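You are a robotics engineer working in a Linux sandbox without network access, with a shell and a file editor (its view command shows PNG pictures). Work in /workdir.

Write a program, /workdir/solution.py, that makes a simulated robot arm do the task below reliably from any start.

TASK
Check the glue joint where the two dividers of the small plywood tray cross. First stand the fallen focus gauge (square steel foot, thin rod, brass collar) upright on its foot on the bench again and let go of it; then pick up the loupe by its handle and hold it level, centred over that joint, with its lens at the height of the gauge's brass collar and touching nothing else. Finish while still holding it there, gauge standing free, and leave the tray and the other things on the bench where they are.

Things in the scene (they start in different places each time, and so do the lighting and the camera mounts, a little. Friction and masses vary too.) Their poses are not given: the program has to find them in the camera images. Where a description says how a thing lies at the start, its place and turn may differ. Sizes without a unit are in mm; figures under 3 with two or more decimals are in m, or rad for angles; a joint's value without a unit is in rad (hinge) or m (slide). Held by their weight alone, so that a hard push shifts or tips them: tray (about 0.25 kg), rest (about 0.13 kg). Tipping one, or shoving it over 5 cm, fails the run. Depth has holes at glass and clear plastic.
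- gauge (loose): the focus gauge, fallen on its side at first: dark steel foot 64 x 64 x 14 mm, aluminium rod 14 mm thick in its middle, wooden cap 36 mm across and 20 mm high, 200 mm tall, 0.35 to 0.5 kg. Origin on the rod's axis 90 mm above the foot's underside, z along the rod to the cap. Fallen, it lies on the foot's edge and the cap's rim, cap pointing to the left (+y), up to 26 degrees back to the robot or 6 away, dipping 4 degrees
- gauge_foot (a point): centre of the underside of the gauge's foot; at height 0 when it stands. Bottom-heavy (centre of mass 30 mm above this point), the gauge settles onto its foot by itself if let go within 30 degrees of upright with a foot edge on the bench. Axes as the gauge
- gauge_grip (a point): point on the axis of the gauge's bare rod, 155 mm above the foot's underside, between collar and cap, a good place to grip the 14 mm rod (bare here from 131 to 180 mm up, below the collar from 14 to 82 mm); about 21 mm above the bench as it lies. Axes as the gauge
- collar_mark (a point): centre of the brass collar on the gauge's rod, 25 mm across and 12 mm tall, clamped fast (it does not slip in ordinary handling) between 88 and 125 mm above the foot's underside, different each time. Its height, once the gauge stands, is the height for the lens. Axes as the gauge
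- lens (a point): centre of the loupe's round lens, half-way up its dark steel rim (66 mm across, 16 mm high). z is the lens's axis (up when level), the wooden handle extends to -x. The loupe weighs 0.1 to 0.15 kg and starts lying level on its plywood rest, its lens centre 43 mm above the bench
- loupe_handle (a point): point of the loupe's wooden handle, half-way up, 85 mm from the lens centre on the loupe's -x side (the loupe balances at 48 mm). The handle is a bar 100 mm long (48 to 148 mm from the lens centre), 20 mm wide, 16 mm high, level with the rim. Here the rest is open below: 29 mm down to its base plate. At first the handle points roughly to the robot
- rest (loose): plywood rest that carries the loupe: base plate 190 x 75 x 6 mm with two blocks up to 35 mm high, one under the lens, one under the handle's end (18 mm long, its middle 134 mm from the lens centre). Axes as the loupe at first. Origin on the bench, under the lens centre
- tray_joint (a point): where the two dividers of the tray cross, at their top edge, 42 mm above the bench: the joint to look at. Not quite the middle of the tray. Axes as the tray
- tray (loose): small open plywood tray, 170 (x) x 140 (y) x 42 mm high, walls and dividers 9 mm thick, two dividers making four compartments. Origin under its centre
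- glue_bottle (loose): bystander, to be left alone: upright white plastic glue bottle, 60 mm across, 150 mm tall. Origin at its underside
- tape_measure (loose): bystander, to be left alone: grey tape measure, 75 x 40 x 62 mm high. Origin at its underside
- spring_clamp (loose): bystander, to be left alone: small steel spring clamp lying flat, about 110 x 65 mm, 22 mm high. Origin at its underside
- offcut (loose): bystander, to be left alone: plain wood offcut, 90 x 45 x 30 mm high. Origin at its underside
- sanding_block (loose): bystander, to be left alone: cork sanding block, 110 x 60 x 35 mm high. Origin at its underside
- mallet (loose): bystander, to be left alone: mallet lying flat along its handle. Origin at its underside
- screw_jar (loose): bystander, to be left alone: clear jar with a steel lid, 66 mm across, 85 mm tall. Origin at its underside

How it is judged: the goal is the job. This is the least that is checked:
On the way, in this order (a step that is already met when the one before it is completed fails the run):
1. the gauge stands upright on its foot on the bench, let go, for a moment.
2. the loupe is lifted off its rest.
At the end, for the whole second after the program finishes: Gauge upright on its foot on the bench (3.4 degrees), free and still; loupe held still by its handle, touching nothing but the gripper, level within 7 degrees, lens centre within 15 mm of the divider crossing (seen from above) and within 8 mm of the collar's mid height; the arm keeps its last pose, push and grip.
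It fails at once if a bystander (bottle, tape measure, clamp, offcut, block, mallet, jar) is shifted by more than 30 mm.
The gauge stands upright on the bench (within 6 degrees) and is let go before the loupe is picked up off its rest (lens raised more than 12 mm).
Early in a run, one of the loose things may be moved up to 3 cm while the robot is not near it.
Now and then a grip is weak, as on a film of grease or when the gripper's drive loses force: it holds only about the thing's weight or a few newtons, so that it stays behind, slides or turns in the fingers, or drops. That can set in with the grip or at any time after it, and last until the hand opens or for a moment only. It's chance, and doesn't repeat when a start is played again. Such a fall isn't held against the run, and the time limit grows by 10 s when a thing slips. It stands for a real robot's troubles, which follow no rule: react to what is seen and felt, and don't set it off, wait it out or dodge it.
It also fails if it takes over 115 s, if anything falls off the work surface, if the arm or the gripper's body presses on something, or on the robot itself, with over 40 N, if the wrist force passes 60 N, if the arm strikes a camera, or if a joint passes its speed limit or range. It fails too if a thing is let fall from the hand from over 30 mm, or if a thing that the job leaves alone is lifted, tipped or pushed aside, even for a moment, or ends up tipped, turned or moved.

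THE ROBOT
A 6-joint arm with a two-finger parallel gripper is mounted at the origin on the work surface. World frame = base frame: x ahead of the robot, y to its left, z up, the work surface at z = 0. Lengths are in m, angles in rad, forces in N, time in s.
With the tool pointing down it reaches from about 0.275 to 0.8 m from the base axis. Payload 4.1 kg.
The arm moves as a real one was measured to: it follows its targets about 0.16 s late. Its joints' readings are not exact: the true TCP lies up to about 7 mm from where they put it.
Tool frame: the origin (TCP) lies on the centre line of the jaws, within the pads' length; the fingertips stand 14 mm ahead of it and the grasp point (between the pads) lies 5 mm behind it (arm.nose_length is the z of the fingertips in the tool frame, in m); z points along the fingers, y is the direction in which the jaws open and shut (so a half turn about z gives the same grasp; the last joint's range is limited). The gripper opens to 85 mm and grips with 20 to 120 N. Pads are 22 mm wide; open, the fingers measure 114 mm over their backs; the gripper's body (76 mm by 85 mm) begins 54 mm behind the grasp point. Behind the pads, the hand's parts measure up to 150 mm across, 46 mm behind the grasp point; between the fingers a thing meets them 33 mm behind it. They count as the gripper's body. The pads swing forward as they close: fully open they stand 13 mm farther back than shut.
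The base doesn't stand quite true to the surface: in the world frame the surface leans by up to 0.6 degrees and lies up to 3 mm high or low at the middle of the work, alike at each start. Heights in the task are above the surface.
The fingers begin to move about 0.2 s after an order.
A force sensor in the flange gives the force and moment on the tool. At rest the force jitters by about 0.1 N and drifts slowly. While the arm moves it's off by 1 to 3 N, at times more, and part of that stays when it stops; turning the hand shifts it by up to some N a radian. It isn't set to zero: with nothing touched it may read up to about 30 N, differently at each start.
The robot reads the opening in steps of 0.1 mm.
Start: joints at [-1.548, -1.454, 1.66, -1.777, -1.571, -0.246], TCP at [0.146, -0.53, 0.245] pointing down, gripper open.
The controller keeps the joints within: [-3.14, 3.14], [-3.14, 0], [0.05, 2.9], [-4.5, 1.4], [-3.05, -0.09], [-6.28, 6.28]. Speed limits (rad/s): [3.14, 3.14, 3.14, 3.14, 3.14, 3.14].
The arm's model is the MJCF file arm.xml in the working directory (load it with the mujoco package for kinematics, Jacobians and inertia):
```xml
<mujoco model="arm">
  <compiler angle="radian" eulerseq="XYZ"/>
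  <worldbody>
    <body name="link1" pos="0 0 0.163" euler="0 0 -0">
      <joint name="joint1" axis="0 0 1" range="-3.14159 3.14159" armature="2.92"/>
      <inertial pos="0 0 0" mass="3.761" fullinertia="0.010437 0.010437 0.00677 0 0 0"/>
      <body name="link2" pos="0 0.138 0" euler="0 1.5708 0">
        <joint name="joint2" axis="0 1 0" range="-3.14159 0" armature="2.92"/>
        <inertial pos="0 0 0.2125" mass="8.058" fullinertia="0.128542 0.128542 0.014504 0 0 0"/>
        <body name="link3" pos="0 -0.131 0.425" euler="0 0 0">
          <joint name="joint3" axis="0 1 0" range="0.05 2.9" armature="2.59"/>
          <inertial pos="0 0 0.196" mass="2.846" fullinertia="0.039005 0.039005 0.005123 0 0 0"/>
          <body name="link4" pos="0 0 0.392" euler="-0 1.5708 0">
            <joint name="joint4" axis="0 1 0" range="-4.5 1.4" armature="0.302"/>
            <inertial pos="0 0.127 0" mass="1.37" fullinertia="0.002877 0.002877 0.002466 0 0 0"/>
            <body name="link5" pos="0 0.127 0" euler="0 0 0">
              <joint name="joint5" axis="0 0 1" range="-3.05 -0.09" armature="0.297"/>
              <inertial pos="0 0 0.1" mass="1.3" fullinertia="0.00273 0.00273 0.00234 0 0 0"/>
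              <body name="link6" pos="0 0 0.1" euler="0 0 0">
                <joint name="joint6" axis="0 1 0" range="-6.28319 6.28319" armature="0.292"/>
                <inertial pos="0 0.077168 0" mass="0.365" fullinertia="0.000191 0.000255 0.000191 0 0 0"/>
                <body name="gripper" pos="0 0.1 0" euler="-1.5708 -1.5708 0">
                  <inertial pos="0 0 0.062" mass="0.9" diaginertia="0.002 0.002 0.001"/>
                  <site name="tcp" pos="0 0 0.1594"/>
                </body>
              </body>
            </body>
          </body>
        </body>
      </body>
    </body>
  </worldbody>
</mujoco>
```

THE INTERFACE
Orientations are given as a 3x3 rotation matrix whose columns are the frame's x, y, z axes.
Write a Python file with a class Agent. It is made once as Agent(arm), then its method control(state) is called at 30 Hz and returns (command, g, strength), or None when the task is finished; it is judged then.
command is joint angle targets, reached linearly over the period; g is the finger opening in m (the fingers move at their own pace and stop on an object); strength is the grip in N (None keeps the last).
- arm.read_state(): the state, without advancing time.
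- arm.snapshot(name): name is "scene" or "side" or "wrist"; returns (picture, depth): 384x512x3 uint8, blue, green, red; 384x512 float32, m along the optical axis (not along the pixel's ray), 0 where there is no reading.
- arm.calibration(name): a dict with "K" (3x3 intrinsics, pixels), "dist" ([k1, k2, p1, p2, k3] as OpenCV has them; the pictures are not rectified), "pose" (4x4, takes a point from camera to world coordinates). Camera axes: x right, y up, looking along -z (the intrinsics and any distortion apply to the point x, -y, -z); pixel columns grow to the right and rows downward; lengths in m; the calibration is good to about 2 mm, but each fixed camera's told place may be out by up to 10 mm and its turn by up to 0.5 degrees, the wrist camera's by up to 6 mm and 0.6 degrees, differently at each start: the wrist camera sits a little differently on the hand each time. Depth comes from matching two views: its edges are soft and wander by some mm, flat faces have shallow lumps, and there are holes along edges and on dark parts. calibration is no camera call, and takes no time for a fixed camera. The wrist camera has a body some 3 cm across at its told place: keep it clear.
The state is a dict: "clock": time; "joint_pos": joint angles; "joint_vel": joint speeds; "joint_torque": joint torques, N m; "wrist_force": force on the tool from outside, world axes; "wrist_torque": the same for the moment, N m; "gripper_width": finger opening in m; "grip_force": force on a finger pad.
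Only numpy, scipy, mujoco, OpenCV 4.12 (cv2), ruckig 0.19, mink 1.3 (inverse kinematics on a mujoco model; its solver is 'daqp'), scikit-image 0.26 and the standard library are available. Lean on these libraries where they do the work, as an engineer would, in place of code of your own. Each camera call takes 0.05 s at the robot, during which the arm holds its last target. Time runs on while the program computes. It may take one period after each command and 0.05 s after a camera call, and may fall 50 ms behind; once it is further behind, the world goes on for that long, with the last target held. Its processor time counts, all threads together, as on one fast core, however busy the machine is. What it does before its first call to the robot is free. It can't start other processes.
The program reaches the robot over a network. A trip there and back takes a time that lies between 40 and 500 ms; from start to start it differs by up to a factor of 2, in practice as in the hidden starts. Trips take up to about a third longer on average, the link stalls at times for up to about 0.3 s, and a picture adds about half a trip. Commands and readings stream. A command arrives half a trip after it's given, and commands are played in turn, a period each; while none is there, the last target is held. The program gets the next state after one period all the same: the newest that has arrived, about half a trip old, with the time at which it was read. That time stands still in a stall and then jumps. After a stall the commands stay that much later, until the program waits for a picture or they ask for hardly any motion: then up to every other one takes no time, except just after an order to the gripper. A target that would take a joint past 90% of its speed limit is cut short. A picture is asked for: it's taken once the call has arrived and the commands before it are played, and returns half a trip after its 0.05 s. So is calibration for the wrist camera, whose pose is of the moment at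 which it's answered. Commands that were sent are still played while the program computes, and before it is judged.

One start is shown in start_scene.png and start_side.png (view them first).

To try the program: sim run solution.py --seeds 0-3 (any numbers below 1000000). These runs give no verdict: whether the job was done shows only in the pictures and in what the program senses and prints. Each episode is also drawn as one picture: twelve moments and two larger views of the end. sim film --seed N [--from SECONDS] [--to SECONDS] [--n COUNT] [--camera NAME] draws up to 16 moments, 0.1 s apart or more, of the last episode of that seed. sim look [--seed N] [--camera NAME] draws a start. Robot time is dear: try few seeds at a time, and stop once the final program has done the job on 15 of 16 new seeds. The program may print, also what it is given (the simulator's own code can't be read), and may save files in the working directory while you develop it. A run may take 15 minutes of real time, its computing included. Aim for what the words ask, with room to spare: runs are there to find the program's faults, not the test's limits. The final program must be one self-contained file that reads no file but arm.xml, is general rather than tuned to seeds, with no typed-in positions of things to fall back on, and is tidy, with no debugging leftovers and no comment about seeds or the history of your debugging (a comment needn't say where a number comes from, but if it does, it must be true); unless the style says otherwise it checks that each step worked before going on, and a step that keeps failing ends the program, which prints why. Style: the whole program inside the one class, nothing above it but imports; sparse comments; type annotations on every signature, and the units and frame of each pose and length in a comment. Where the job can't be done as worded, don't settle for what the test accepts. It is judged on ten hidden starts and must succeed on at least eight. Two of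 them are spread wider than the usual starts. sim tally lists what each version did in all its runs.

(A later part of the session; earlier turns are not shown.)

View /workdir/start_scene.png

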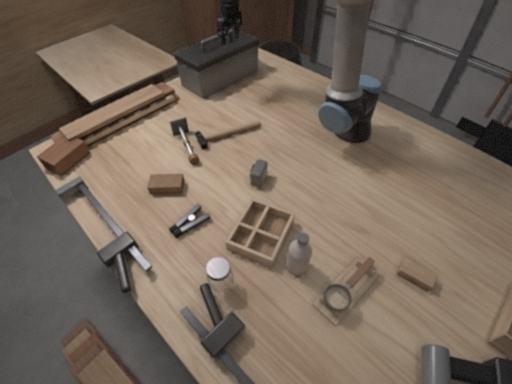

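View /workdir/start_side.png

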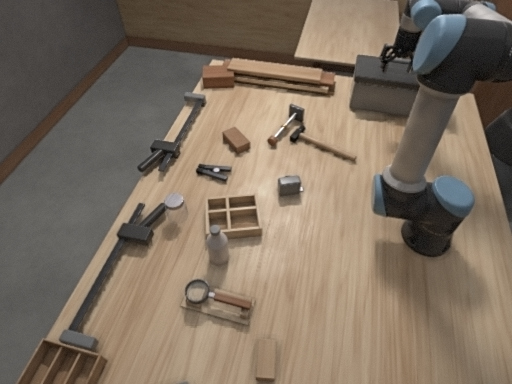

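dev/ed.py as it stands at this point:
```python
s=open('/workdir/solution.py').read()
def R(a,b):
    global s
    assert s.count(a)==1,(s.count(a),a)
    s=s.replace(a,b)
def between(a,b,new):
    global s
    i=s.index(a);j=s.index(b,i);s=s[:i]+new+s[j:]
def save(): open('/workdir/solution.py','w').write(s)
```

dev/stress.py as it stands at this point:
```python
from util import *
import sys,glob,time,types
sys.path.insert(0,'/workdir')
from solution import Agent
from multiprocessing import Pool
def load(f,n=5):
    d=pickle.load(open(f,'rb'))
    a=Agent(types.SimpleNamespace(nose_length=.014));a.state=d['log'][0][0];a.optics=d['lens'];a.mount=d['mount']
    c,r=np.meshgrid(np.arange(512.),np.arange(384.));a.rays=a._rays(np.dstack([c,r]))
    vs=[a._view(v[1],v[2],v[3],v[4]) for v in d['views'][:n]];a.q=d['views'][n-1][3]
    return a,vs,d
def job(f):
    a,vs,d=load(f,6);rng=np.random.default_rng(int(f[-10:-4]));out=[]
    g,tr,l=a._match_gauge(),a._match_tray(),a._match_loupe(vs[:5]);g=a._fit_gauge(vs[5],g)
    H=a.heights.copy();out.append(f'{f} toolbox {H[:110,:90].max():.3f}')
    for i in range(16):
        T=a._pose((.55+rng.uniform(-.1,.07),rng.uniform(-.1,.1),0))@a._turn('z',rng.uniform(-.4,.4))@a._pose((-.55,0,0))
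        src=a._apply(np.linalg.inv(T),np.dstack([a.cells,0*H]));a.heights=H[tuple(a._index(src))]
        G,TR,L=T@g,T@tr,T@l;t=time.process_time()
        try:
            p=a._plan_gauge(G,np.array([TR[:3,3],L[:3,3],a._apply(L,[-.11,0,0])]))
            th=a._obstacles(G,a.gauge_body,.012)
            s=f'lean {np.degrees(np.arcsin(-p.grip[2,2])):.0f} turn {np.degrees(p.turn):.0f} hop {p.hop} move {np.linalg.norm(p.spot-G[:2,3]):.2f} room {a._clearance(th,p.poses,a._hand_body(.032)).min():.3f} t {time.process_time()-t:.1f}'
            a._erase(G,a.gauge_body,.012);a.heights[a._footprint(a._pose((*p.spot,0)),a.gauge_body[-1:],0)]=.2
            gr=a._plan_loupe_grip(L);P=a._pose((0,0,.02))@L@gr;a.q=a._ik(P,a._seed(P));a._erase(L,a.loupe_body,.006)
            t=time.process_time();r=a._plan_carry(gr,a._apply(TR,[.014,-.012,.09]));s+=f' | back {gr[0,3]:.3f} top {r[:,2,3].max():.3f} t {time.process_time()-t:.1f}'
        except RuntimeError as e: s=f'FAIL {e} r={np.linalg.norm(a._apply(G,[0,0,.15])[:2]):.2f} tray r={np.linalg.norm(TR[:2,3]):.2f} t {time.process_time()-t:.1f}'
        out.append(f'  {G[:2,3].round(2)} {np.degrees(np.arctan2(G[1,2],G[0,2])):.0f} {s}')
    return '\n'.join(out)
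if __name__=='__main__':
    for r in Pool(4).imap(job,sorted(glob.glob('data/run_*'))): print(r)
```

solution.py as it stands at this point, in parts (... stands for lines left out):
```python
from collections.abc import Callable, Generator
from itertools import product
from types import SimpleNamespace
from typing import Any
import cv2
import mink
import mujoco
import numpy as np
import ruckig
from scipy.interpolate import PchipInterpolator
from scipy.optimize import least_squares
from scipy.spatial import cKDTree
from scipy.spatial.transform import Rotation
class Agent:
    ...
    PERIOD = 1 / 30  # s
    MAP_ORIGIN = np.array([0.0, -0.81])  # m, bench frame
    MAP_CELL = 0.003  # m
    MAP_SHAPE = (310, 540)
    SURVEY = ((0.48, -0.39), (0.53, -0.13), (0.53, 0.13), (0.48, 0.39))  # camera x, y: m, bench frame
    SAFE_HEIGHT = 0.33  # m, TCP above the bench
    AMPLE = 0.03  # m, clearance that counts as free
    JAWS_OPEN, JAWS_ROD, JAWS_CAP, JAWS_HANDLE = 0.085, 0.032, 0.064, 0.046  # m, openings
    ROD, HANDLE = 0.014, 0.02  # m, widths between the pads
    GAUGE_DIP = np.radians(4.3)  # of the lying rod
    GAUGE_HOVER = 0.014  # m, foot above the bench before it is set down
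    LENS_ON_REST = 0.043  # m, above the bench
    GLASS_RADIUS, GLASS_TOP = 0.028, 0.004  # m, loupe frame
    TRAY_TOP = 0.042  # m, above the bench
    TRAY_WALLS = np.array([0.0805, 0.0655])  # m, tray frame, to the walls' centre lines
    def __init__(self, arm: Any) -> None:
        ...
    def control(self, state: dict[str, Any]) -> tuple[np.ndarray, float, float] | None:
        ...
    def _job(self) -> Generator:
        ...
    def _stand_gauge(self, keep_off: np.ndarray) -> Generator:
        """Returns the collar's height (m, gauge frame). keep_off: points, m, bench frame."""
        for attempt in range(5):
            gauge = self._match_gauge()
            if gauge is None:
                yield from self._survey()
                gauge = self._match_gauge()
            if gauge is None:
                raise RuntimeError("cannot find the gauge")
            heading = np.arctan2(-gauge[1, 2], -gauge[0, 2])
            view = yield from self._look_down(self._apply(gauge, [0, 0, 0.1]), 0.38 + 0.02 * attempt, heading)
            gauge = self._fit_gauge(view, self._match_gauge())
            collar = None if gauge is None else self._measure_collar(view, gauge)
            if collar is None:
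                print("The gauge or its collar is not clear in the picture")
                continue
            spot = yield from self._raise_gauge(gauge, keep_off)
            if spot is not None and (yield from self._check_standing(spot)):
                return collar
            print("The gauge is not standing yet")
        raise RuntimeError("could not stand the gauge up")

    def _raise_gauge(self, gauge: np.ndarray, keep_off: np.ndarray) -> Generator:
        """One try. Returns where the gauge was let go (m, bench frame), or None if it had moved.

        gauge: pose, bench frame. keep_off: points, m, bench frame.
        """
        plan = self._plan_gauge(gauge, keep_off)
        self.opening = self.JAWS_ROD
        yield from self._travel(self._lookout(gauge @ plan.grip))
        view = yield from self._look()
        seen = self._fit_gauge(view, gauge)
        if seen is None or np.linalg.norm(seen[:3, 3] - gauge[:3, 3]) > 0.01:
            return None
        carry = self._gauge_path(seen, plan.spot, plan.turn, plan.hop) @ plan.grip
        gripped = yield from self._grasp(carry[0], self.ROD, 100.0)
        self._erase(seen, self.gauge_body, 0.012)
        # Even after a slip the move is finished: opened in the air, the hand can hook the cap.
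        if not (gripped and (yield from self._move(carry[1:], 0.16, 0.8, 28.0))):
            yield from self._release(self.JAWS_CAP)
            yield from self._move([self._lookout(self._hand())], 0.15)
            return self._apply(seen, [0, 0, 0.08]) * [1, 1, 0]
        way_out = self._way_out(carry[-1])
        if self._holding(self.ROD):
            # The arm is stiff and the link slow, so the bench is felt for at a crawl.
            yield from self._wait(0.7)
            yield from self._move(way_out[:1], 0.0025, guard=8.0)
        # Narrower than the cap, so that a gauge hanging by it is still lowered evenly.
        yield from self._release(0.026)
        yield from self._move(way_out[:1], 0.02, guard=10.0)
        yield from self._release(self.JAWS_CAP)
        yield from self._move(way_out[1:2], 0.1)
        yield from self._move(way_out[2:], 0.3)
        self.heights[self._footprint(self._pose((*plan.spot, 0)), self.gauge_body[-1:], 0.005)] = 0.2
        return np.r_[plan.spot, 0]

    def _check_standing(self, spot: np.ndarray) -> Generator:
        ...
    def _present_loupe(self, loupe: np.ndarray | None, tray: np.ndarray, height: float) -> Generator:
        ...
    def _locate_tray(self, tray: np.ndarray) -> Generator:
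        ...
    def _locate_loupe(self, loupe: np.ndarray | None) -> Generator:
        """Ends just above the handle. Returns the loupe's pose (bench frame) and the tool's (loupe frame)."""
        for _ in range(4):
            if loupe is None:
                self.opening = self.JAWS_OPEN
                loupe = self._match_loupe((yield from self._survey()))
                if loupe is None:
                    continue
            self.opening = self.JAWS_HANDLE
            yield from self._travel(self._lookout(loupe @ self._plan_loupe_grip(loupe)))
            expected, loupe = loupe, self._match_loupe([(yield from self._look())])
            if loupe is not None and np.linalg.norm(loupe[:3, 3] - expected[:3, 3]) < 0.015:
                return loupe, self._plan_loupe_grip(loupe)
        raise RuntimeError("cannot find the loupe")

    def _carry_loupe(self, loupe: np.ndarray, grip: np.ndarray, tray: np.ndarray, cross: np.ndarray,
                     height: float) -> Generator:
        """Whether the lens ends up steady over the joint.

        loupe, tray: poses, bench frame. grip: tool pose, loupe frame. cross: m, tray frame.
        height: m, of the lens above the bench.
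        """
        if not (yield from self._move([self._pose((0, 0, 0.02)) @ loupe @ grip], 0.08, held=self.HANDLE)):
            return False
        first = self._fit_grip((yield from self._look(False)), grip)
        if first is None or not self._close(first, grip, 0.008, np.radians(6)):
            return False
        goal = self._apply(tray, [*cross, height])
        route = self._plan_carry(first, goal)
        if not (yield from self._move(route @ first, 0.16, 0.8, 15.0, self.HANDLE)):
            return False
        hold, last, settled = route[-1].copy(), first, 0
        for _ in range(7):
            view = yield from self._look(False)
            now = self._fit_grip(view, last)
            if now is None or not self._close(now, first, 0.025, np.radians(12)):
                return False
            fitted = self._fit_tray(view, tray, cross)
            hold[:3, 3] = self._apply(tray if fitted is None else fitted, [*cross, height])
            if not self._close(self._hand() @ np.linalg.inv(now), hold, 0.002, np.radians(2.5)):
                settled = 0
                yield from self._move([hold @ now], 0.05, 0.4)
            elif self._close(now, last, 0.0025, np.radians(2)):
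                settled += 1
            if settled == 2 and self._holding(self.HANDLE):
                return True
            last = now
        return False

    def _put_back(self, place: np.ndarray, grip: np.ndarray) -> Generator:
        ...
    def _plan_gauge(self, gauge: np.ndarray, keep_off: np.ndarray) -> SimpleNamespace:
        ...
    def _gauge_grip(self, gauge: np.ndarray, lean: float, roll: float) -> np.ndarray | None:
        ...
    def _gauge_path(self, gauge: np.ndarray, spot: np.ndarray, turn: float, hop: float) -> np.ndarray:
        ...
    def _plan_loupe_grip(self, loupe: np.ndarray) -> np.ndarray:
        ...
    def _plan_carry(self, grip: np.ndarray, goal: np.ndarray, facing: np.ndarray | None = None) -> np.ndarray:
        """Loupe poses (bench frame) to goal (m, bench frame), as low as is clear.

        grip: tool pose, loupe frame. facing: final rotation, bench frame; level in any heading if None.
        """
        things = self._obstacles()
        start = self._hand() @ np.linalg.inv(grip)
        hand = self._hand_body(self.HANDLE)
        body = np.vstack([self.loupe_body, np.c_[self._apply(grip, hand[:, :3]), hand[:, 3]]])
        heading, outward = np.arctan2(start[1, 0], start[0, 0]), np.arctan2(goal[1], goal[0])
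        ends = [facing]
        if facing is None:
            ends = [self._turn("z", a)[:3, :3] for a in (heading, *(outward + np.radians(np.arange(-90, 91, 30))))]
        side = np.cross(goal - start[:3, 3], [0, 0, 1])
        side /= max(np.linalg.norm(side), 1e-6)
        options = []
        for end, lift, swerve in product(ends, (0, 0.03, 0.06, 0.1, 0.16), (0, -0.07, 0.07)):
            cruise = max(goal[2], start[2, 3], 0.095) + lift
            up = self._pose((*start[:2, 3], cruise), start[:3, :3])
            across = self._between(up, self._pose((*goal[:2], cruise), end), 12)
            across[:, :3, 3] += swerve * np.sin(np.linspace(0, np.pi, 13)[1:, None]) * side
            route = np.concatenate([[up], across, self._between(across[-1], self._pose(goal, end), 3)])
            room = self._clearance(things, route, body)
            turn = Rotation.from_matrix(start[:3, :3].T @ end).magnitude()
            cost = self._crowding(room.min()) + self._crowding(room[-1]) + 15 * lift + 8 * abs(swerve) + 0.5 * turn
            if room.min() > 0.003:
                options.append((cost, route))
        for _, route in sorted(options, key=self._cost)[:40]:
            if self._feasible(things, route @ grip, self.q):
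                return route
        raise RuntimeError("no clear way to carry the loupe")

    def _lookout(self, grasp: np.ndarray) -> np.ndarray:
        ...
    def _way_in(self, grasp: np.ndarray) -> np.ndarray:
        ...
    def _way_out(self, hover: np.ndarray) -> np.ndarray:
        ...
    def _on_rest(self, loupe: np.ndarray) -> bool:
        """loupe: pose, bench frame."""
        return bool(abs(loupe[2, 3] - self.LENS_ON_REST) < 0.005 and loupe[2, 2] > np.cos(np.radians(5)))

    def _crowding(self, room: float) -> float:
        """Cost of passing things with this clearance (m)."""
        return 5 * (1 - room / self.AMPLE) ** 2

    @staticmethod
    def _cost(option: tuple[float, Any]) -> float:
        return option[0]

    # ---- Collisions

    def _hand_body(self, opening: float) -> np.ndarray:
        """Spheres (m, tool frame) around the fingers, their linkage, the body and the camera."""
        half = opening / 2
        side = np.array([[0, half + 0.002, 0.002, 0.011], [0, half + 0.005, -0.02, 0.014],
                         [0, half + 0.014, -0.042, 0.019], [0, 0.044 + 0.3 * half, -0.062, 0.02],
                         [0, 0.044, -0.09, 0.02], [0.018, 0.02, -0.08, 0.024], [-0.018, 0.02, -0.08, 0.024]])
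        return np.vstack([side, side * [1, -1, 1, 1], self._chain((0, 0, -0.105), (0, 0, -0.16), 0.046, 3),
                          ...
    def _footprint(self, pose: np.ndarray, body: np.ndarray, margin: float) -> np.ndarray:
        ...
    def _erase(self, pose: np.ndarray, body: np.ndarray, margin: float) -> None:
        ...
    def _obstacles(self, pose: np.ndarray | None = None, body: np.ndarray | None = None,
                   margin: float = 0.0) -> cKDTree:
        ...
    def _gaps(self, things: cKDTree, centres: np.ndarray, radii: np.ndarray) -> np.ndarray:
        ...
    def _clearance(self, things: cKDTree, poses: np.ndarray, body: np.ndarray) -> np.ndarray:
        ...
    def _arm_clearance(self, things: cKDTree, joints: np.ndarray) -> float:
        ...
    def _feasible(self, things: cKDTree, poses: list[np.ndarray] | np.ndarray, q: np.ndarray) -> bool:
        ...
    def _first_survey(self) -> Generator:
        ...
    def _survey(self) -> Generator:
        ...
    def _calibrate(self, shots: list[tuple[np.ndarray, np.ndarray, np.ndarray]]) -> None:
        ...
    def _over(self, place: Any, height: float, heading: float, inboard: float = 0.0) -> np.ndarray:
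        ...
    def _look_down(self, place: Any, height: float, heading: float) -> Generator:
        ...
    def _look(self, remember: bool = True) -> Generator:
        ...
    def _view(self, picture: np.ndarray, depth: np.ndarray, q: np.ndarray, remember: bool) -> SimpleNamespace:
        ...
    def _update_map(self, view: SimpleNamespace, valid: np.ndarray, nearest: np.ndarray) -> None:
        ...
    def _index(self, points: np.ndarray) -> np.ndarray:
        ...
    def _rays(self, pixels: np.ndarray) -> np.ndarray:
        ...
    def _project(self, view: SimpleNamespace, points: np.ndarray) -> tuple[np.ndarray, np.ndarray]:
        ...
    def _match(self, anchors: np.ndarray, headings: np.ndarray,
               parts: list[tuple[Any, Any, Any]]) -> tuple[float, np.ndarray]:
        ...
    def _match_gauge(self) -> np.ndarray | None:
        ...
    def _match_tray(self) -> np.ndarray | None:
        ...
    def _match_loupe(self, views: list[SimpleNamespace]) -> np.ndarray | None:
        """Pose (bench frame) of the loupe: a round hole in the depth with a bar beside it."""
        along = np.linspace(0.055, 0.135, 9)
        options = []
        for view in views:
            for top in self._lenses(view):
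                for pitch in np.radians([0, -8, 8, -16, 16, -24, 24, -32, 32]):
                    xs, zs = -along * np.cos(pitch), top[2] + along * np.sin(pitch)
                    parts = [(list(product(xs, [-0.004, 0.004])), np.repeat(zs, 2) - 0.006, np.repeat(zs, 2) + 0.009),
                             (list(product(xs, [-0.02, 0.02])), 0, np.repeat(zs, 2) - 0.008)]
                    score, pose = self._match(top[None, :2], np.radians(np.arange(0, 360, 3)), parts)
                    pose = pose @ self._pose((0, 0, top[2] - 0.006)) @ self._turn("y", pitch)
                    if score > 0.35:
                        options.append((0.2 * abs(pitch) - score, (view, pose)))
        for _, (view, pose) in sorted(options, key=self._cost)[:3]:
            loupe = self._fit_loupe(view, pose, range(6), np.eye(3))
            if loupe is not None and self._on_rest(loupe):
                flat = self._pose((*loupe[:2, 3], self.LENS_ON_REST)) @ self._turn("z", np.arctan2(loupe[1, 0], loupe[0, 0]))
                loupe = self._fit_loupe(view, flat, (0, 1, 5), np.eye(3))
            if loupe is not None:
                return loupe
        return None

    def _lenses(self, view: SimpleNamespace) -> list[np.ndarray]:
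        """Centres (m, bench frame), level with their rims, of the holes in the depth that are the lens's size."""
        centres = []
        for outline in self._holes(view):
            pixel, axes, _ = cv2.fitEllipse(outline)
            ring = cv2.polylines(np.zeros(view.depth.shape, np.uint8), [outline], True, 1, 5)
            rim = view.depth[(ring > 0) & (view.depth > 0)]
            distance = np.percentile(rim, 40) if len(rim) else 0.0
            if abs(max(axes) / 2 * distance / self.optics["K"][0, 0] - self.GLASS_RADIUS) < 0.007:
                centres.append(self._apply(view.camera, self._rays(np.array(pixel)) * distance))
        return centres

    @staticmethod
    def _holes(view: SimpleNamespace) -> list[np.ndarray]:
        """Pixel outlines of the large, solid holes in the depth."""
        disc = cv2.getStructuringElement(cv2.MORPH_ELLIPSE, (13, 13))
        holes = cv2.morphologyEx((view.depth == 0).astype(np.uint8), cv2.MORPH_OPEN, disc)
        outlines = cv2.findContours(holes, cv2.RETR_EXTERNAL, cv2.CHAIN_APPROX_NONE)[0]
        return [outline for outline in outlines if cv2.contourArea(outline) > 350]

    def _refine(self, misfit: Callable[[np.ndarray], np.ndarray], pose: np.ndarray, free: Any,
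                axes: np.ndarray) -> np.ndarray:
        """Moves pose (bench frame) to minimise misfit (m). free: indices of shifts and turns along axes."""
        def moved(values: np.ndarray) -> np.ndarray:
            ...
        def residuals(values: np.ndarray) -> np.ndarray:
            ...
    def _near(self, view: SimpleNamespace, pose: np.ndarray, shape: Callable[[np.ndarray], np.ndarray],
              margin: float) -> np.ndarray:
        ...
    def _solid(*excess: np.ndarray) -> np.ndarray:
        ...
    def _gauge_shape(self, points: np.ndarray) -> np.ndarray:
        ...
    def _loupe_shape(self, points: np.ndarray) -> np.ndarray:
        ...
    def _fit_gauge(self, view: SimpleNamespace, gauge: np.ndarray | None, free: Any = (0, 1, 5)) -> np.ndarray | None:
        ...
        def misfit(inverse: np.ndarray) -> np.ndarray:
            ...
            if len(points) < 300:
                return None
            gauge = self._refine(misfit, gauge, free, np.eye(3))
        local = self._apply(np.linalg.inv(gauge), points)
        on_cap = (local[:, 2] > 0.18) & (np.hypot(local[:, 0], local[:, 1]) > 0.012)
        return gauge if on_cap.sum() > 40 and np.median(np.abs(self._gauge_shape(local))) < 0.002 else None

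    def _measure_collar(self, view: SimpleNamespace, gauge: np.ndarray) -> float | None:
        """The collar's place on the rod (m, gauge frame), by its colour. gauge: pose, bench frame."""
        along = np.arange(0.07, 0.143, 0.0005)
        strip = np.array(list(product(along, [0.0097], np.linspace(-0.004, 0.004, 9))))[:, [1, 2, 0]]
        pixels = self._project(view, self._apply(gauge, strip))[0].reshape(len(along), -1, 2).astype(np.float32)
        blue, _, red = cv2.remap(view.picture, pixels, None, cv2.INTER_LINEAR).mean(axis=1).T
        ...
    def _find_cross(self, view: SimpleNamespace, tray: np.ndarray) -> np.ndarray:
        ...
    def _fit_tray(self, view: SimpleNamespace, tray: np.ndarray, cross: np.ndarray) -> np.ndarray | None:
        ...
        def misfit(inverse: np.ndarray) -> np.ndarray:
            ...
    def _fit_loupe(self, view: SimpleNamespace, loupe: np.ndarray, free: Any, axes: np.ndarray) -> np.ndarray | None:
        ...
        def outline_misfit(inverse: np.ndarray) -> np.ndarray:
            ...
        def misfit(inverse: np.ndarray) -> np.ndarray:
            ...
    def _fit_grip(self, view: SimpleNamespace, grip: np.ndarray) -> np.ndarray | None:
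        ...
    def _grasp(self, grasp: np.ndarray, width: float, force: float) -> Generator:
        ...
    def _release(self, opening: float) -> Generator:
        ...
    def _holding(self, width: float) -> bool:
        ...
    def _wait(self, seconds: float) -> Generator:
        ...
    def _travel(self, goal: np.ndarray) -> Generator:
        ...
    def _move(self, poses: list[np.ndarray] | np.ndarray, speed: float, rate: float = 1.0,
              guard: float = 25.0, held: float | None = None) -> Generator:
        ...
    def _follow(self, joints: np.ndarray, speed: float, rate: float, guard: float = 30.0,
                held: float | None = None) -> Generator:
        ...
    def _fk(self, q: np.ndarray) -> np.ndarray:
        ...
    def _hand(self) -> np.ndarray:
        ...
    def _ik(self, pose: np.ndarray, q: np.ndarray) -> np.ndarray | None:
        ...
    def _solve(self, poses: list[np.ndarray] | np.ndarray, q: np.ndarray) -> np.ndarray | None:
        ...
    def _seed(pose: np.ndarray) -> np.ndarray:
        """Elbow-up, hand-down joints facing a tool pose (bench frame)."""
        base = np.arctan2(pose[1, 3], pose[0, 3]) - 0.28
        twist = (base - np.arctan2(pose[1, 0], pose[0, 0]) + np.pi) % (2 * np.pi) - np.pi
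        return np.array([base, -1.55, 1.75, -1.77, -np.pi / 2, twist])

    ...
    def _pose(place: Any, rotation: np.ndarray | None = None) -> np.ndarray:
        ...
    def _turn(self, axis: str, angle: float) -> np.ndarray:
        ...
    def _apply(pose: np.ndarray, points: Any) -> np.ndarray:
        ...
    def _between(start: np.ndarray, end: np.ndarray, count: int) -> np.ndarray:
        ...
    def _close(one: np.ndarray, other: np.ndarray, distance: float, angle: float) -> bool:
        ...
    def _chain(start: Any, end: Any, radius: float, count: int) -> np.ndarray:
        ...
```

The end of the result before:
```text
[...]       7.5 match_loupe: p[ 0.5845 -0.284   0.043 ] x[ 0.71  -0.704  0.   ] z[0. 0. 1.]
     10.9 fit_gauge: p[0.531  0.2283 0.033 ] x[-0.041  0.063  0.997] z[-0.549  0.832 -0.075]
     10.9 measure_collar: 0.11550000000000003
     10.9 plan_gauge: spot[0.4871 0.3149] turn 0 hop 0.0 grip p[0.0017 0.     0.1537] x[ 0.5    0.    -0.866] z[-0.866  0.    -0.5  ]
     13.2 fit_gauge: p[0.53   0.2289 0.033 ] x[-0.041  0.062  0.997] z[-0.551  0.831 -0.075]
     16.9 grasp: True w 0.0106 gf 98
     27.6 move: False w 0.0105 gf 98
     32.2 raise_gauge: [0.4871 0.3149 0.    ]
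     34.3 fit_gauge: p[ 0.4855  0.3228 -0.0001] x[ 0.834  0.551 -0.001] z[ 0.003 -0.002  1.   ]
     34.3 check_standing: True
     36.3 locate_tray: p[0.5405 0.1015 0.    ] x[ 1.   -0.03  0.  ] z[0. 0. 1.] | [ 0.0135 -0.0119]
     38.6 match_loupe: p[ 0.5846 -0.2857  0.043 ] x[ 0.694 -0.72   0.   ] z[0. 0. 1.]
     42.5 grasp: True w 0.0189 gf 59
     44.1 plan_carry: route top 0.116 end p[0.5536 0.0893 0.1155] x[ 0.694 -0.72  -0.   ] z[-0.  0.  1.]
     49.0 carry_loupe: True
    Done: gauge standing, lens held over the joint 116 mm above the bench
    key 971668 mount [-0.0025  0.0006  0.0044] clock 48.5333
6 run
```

```bash
cd /workdir; cat > dev/d10.py <<'E'
from stress import *
a,vs,d=load('data/run_970879.pkl')
for v in vs:
    print('view',a._lenses(v))
    l=a._match_loupe([v]); print(None if l is None else (l[:3,3],l[:3,0]))
cv2.imwrite('pics/a.png',np.vstack([np.hstack([v.picture for v in vs[2:]]),cv2.resize(cm(a.heights,0,.1),(1536,882),interpolation=0)]))
d=pickle.load(open('data/run_941450.pkl','rb'))
for e in d['ev']:
    if e[1]=='_fit_grip': print(e[0],e[2][:3,3],e[2][:3,0])
for v in d['views'][-6:]: print(v[0],fk(v[3])[:3,3])
E
python3 dev/d10.py
```

View /workdir/pics/a.png

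```text
view []
None
view [array([ 0.7743, -0.0097,  0.0004])]
None
view [array([0.5927, 0.2315, 0.0501]), array([ 0.7713, -0.0144,  0.0008])]
(array([0.5902, 0.2452, 0.0428]), array([-0.2979, -0.9347,  0.194 ]))
view [array([0.592 , 0.2443, 0.0491]), array([ 0.7712, -0.0078,  0.0012])]
(array([0.5923, 0.2448, 0.043 ]), array([ 0.8956, -0.4448,  0.    ]))
view [array([0.5917, 0.244 , 0.0482]), array([ 0.7735, -0.01  ,  0.0002])]
(array([0.5921, 0.2434, 0.043 ]), array([ 0.9008, -0.4342,  0.    ]))
47.3833 [-0.0673 -0.0008 -0.0023] [1.     0.     0.0001]
51.925 [-0.0673 -0.0008 -0.0023] [ 1.      0.     -0.0003]
53.45 [-0.0673 -0.0008 -0.0024] [1.     0.     0.0022]
54.3833 [-0.0673 -0.0008 -0.0024] [1.     0.     0.0002]
38.5833 [ 0.554  -0.0991  0.2681]
41.0417 [0.5714 0.2782 0.1689]
46.7833 [0.5493 0.2831 0.0632]
51.35 [ 0.5604 -0.1115  0.1154]
52.8167 [ 0.5616 -0.1105  0.1107]
53.575 [ 0.5616 -0.1105  0.1107]
```

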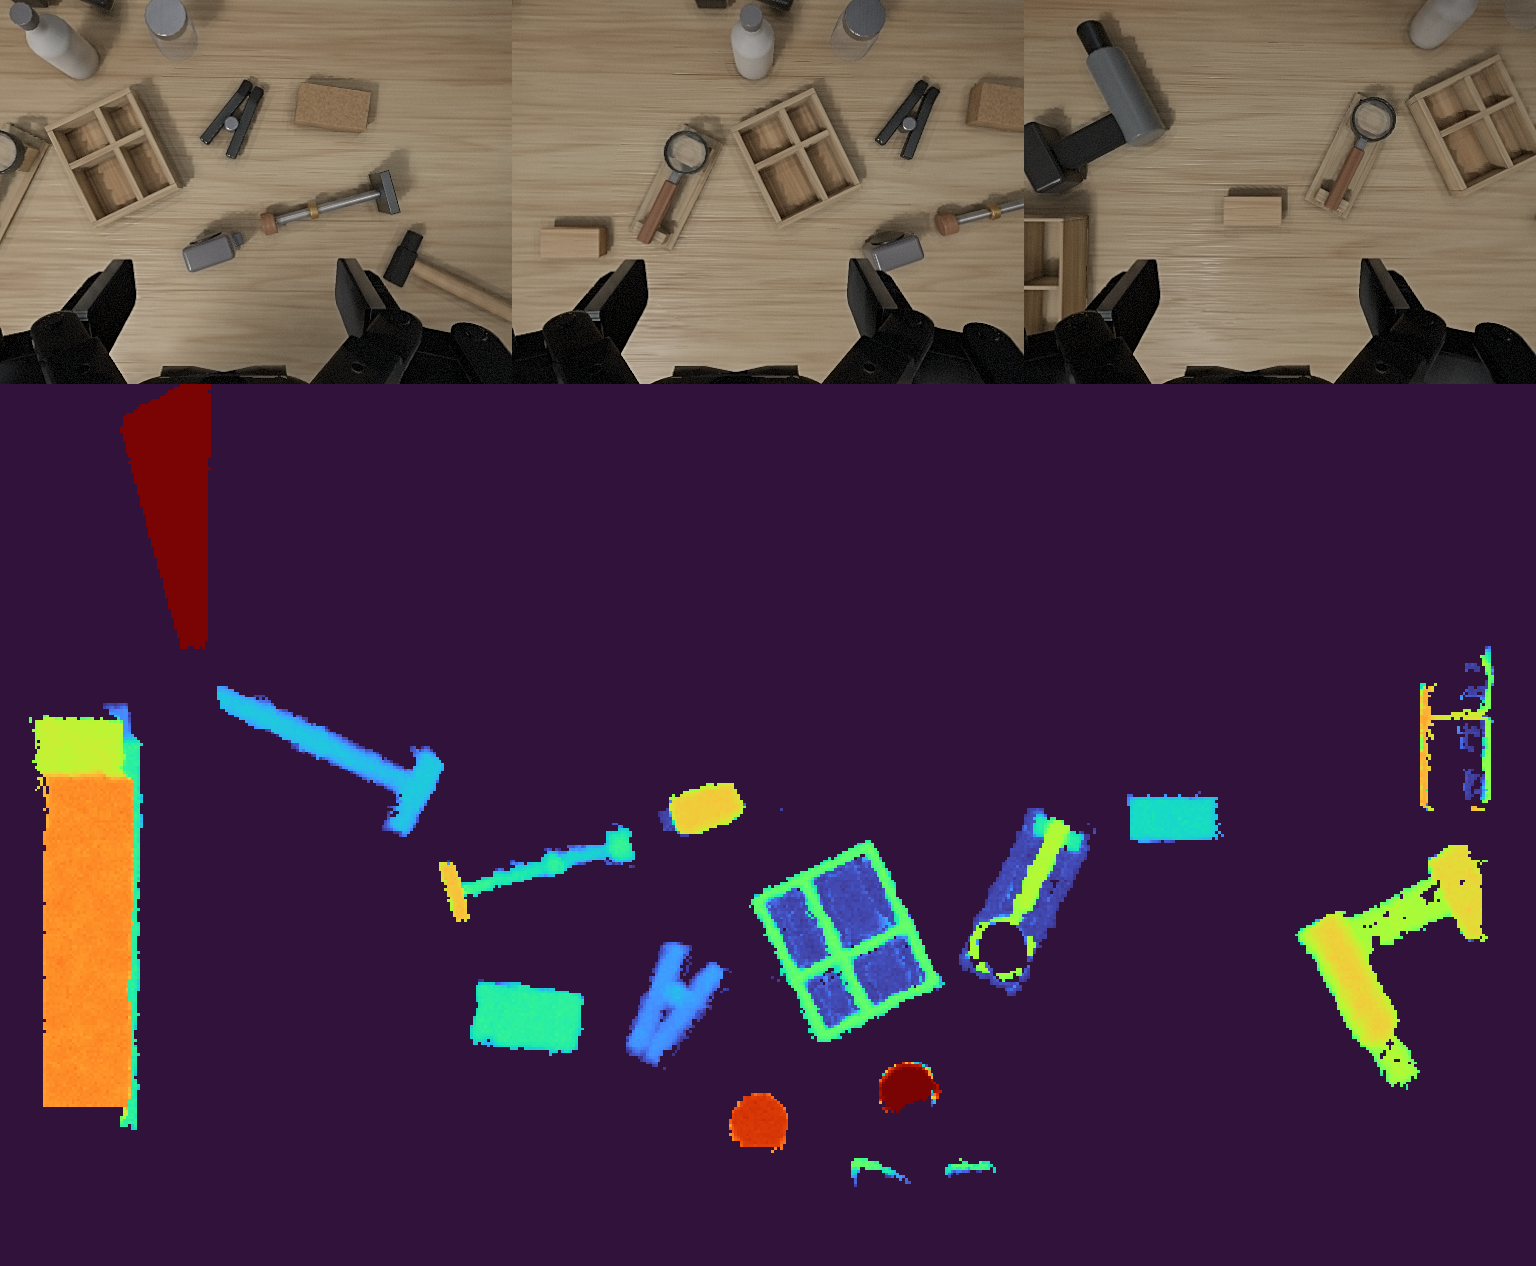

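```bash
cd /workdir; cat > dev/e6.py <<'E'
from ed import *
R("if loupe is not None and np.linalg.norm(loupe[:3, 3] - expected[:3, 3]) < 0.015:","if loupe is not None and self._close(loupe, expected, 0.015, np.radians(12)):")
between("        along = np.linspace(0.055, 0.135, 9)","    def _lenses",
'''        along = np.linspace(0.055, 0.135, 9)  # m, from the lens along the handle
        options = []
        for view in views:
            for top, pitch in product(self._lenses(view), np.radians([0, -8, 8, -16, 16, -24, 24, -32, 32])):
                xs, zs = -along * np.cos(pitch), np.repeat(top[2] + along * np.sin(pitch), 2)
                parts = [(list(product(xs, [-0.004, 0.004])), zs - 0.006, zs + 0.009),
                         (list(product(xs, [-0.02, 0.02])), 0, zs - 0.008)]
                score, pose = self._match(top[None, :2], np.radians(np.arange(0, 360, 3)), parts)
                pose = pose @ self._pose((0, 0, top[2] - 0.006)) @ self._turn("y", pitch)
                aside = np.linalg.norm((top - view.camera[:3, 3])[:2])
                if score > 0.35:
                    options.append((0.2 * abs(pitch) + aside - score, (view, pose)))
        for _, (view, pose) in sorted(options, key=self._cost)[:4]:
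            loupe = self._fit_loupe(view, pose, range(6), np.eye(3))
            if loupe is not None and self._on_rest(loupe):
                flat = self._pose((*loupe[:2, 3], self.LENS_ON_REST)) @ self._turn("z", self._heading(loupe))
                loupe = self._fit_loupe(view, flat, (0, 1, 5), np.eye(3))
            if loupe is not None:
                seen = self._apply(np.linalg.inv(loupe), self._near(view, loupe, self._loupe_shape, 0.003))
                if np.sum(seen[:, 0] < -0.06) > 100:
                    return loupe
        return None

''')
R("heading, outward = np.arctan2(start[1, 0], start[0, 0]), np","heading, outward = self._heading(start), np")
R('''    @staticmethod
    def _seed(pose: np.ndarray)''','''    def _seed(self, pose: np.ndarray)''')
R("np.arctan2(pose[1, 0], pose[0, 0]) + np.pi","self._heading(pose) + np.pi")
R('''    @staticmethod
    def _apply(''','''    @staticmethod
    def _heading(pose: np.ndarray) -> float:
        """Direction of the x axis of a pose (bench frame), seen from above."""
        return float(np.arctan2(pose[1, 0], pose[0, 0]))

    @staticmethod
    def _apply(''')
R("hold, 0.002, np.radians(2.5))","hold, 0.0025, np.radians(2.5))")
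save()
E
python3 dev/e6.py
cat > dev/chk.py <<'E'
from stress import *
import os
def handle(ext,L):
    im,dep,cal=ext;P=cloud(dep,cal);Q=P[(dep>0)&(np.linalg.norm(P[...,:2]-L[:2,3],axis=-1)<.25)]
    A=np.c_[Q[:,:2],np.ones(len(Q))];c=np.zeros(3)
    for t in (.02,.008,.004,.003):
        m=abs(Q[:,2]-A@c)<t;c=np.linalg.lstsq(A[m],Q[m,2],rcond=None)[0]
    h=P[...,2]-P[...,:2]@c[:2]-c[2];loc=(P-L[:3,3])@L[:3,:3]
    m=(dep>0)&(loc[...,0]<-.095)&(loc[...,0]>-.135)&(abs(loc[...,1])<.025)&(abs(loc[...,2])<.025)
    return np.percentile(h[m],85)-.008 if m.sum()>15 else np.nan
def job(f):
    a,vs,d=load(f,5);l=a._match_loupe(vs)
    ev=lambda n:[e[2] for e in d['ev'] if e[1]==n and e[2] is not None]
    g=ev('_fit_gauge');col=ev('_measure_collar')[-1];cs=[]
    for v,gg in zip(d['views'][5:7],g):
        v=a._view(*v[1:]);cs.append(a._measure_collar(v,gg))
        along=np.arange(.07,.143,.0005);px=a._project(v,a._apply(gg,np.c_[0*along+.0097,0*along,along]))[0].round().astype(int)
        b,_,r=v.picture[px[:,1],px[:,0]].astype(float).T;y=(r-b)/(r+b+20);cs.append(np.convolve(y-np.median(y),np.ones(25)/25,'same').max())
    L=fk(d['log'][-2][1][0])@np.linalg.inv(ev('_fit_grip')[-1])
    p=f.replace('run','probe');ref=handle(pickle.load(open(p,'rb'))['side'],l)-.043 if os.path.exists(p) else np.nan
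    return f"{f[-10:-4]} loupe-vs-close {np.linalg.norm(l-ev('_match_loupe')[1]):.3f} collar/peak {np.array(cs,float).round(4)} side-cam err {1e3*(handle(d['ext']['side'],L)-col):.1f} on-rest ref {1e3*ref:.1f}"
if __name__=='__main__':
    for r in Pool(4).imap(job,sorted(glob.glob('data/run_*'))): print(r)
E
OMP_NUM_THREADS=1 python3 dev/chk.py
```

```text
929038 loupe-vs-close 0.031 collar/peak [0.1103 0.2003 0.1098 0.2091] side-cam err 0.0 on-rest ref -2.7
931457 loupe-vs-close 0.039 collar/peak [0.1238 0.236  0.124  0.2788] side-cam err -4.4 on-rest ref -3.2
934219 loupe-vs-close 0.046 collar/peak [0.1248 0.2424 0.1248 0.2932] side-cam err -1.5 on-rest ref -3.8
941450 loupe-vs-close 0.029 collar/peak [0.1135 0.2605 0.1133 0.2738] side-cam err -2.9 on-rest ref -3.1
946129 loupe-vs-close 0.025 collar/peak [0.0938 0.2816 0.093  0.2531] side-cam err -2.4 on-rest ref nan
949771 loupe-vs-close 0.020 collar/peak [0.099  0.2533 0.0988 0.2568] side-cam err -4.9 on-rest ref -6.4
960264 loupe-vs-close 0.039 collar/peak [0.12   0.2128 0.12   0.2404] side-cam err -0.1 on-rest ref nan
961923 loupe-vs-close 0.043 collar/peak [0.0983 0.2625 0.098  0.2648] side-cam err -5.0 on-rest ref -0.1
963284 loupe-vs-close 0.048 collar/peak [0.09   0.2754 0.09   0.2739] side-cam err -3.4 on-rest ref 0.7
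970879 loupe-vs-close 0.029 collar/peak [0.1183 0.2588 0.1183 0.2722] side-cam err -2.3 on-rest ref -0.4
971668 loupe-vs-close 0.034 collar/peak [0.1155 0.2633 0.1148 0.2815] side-cam err 2.0 on-rest ref nan
972831 loupe-vs-close 0.021 collar/peak [0.1245 0.239  0.1245 0.2709] side-cam err 3.1 on-rest ref -6.8
974321 loupe-vs-close 0.017 collar/peak [0.1025 0.2705 0.1025 0.2659] side-cam err 2.7 on-rest ref -0.6
```

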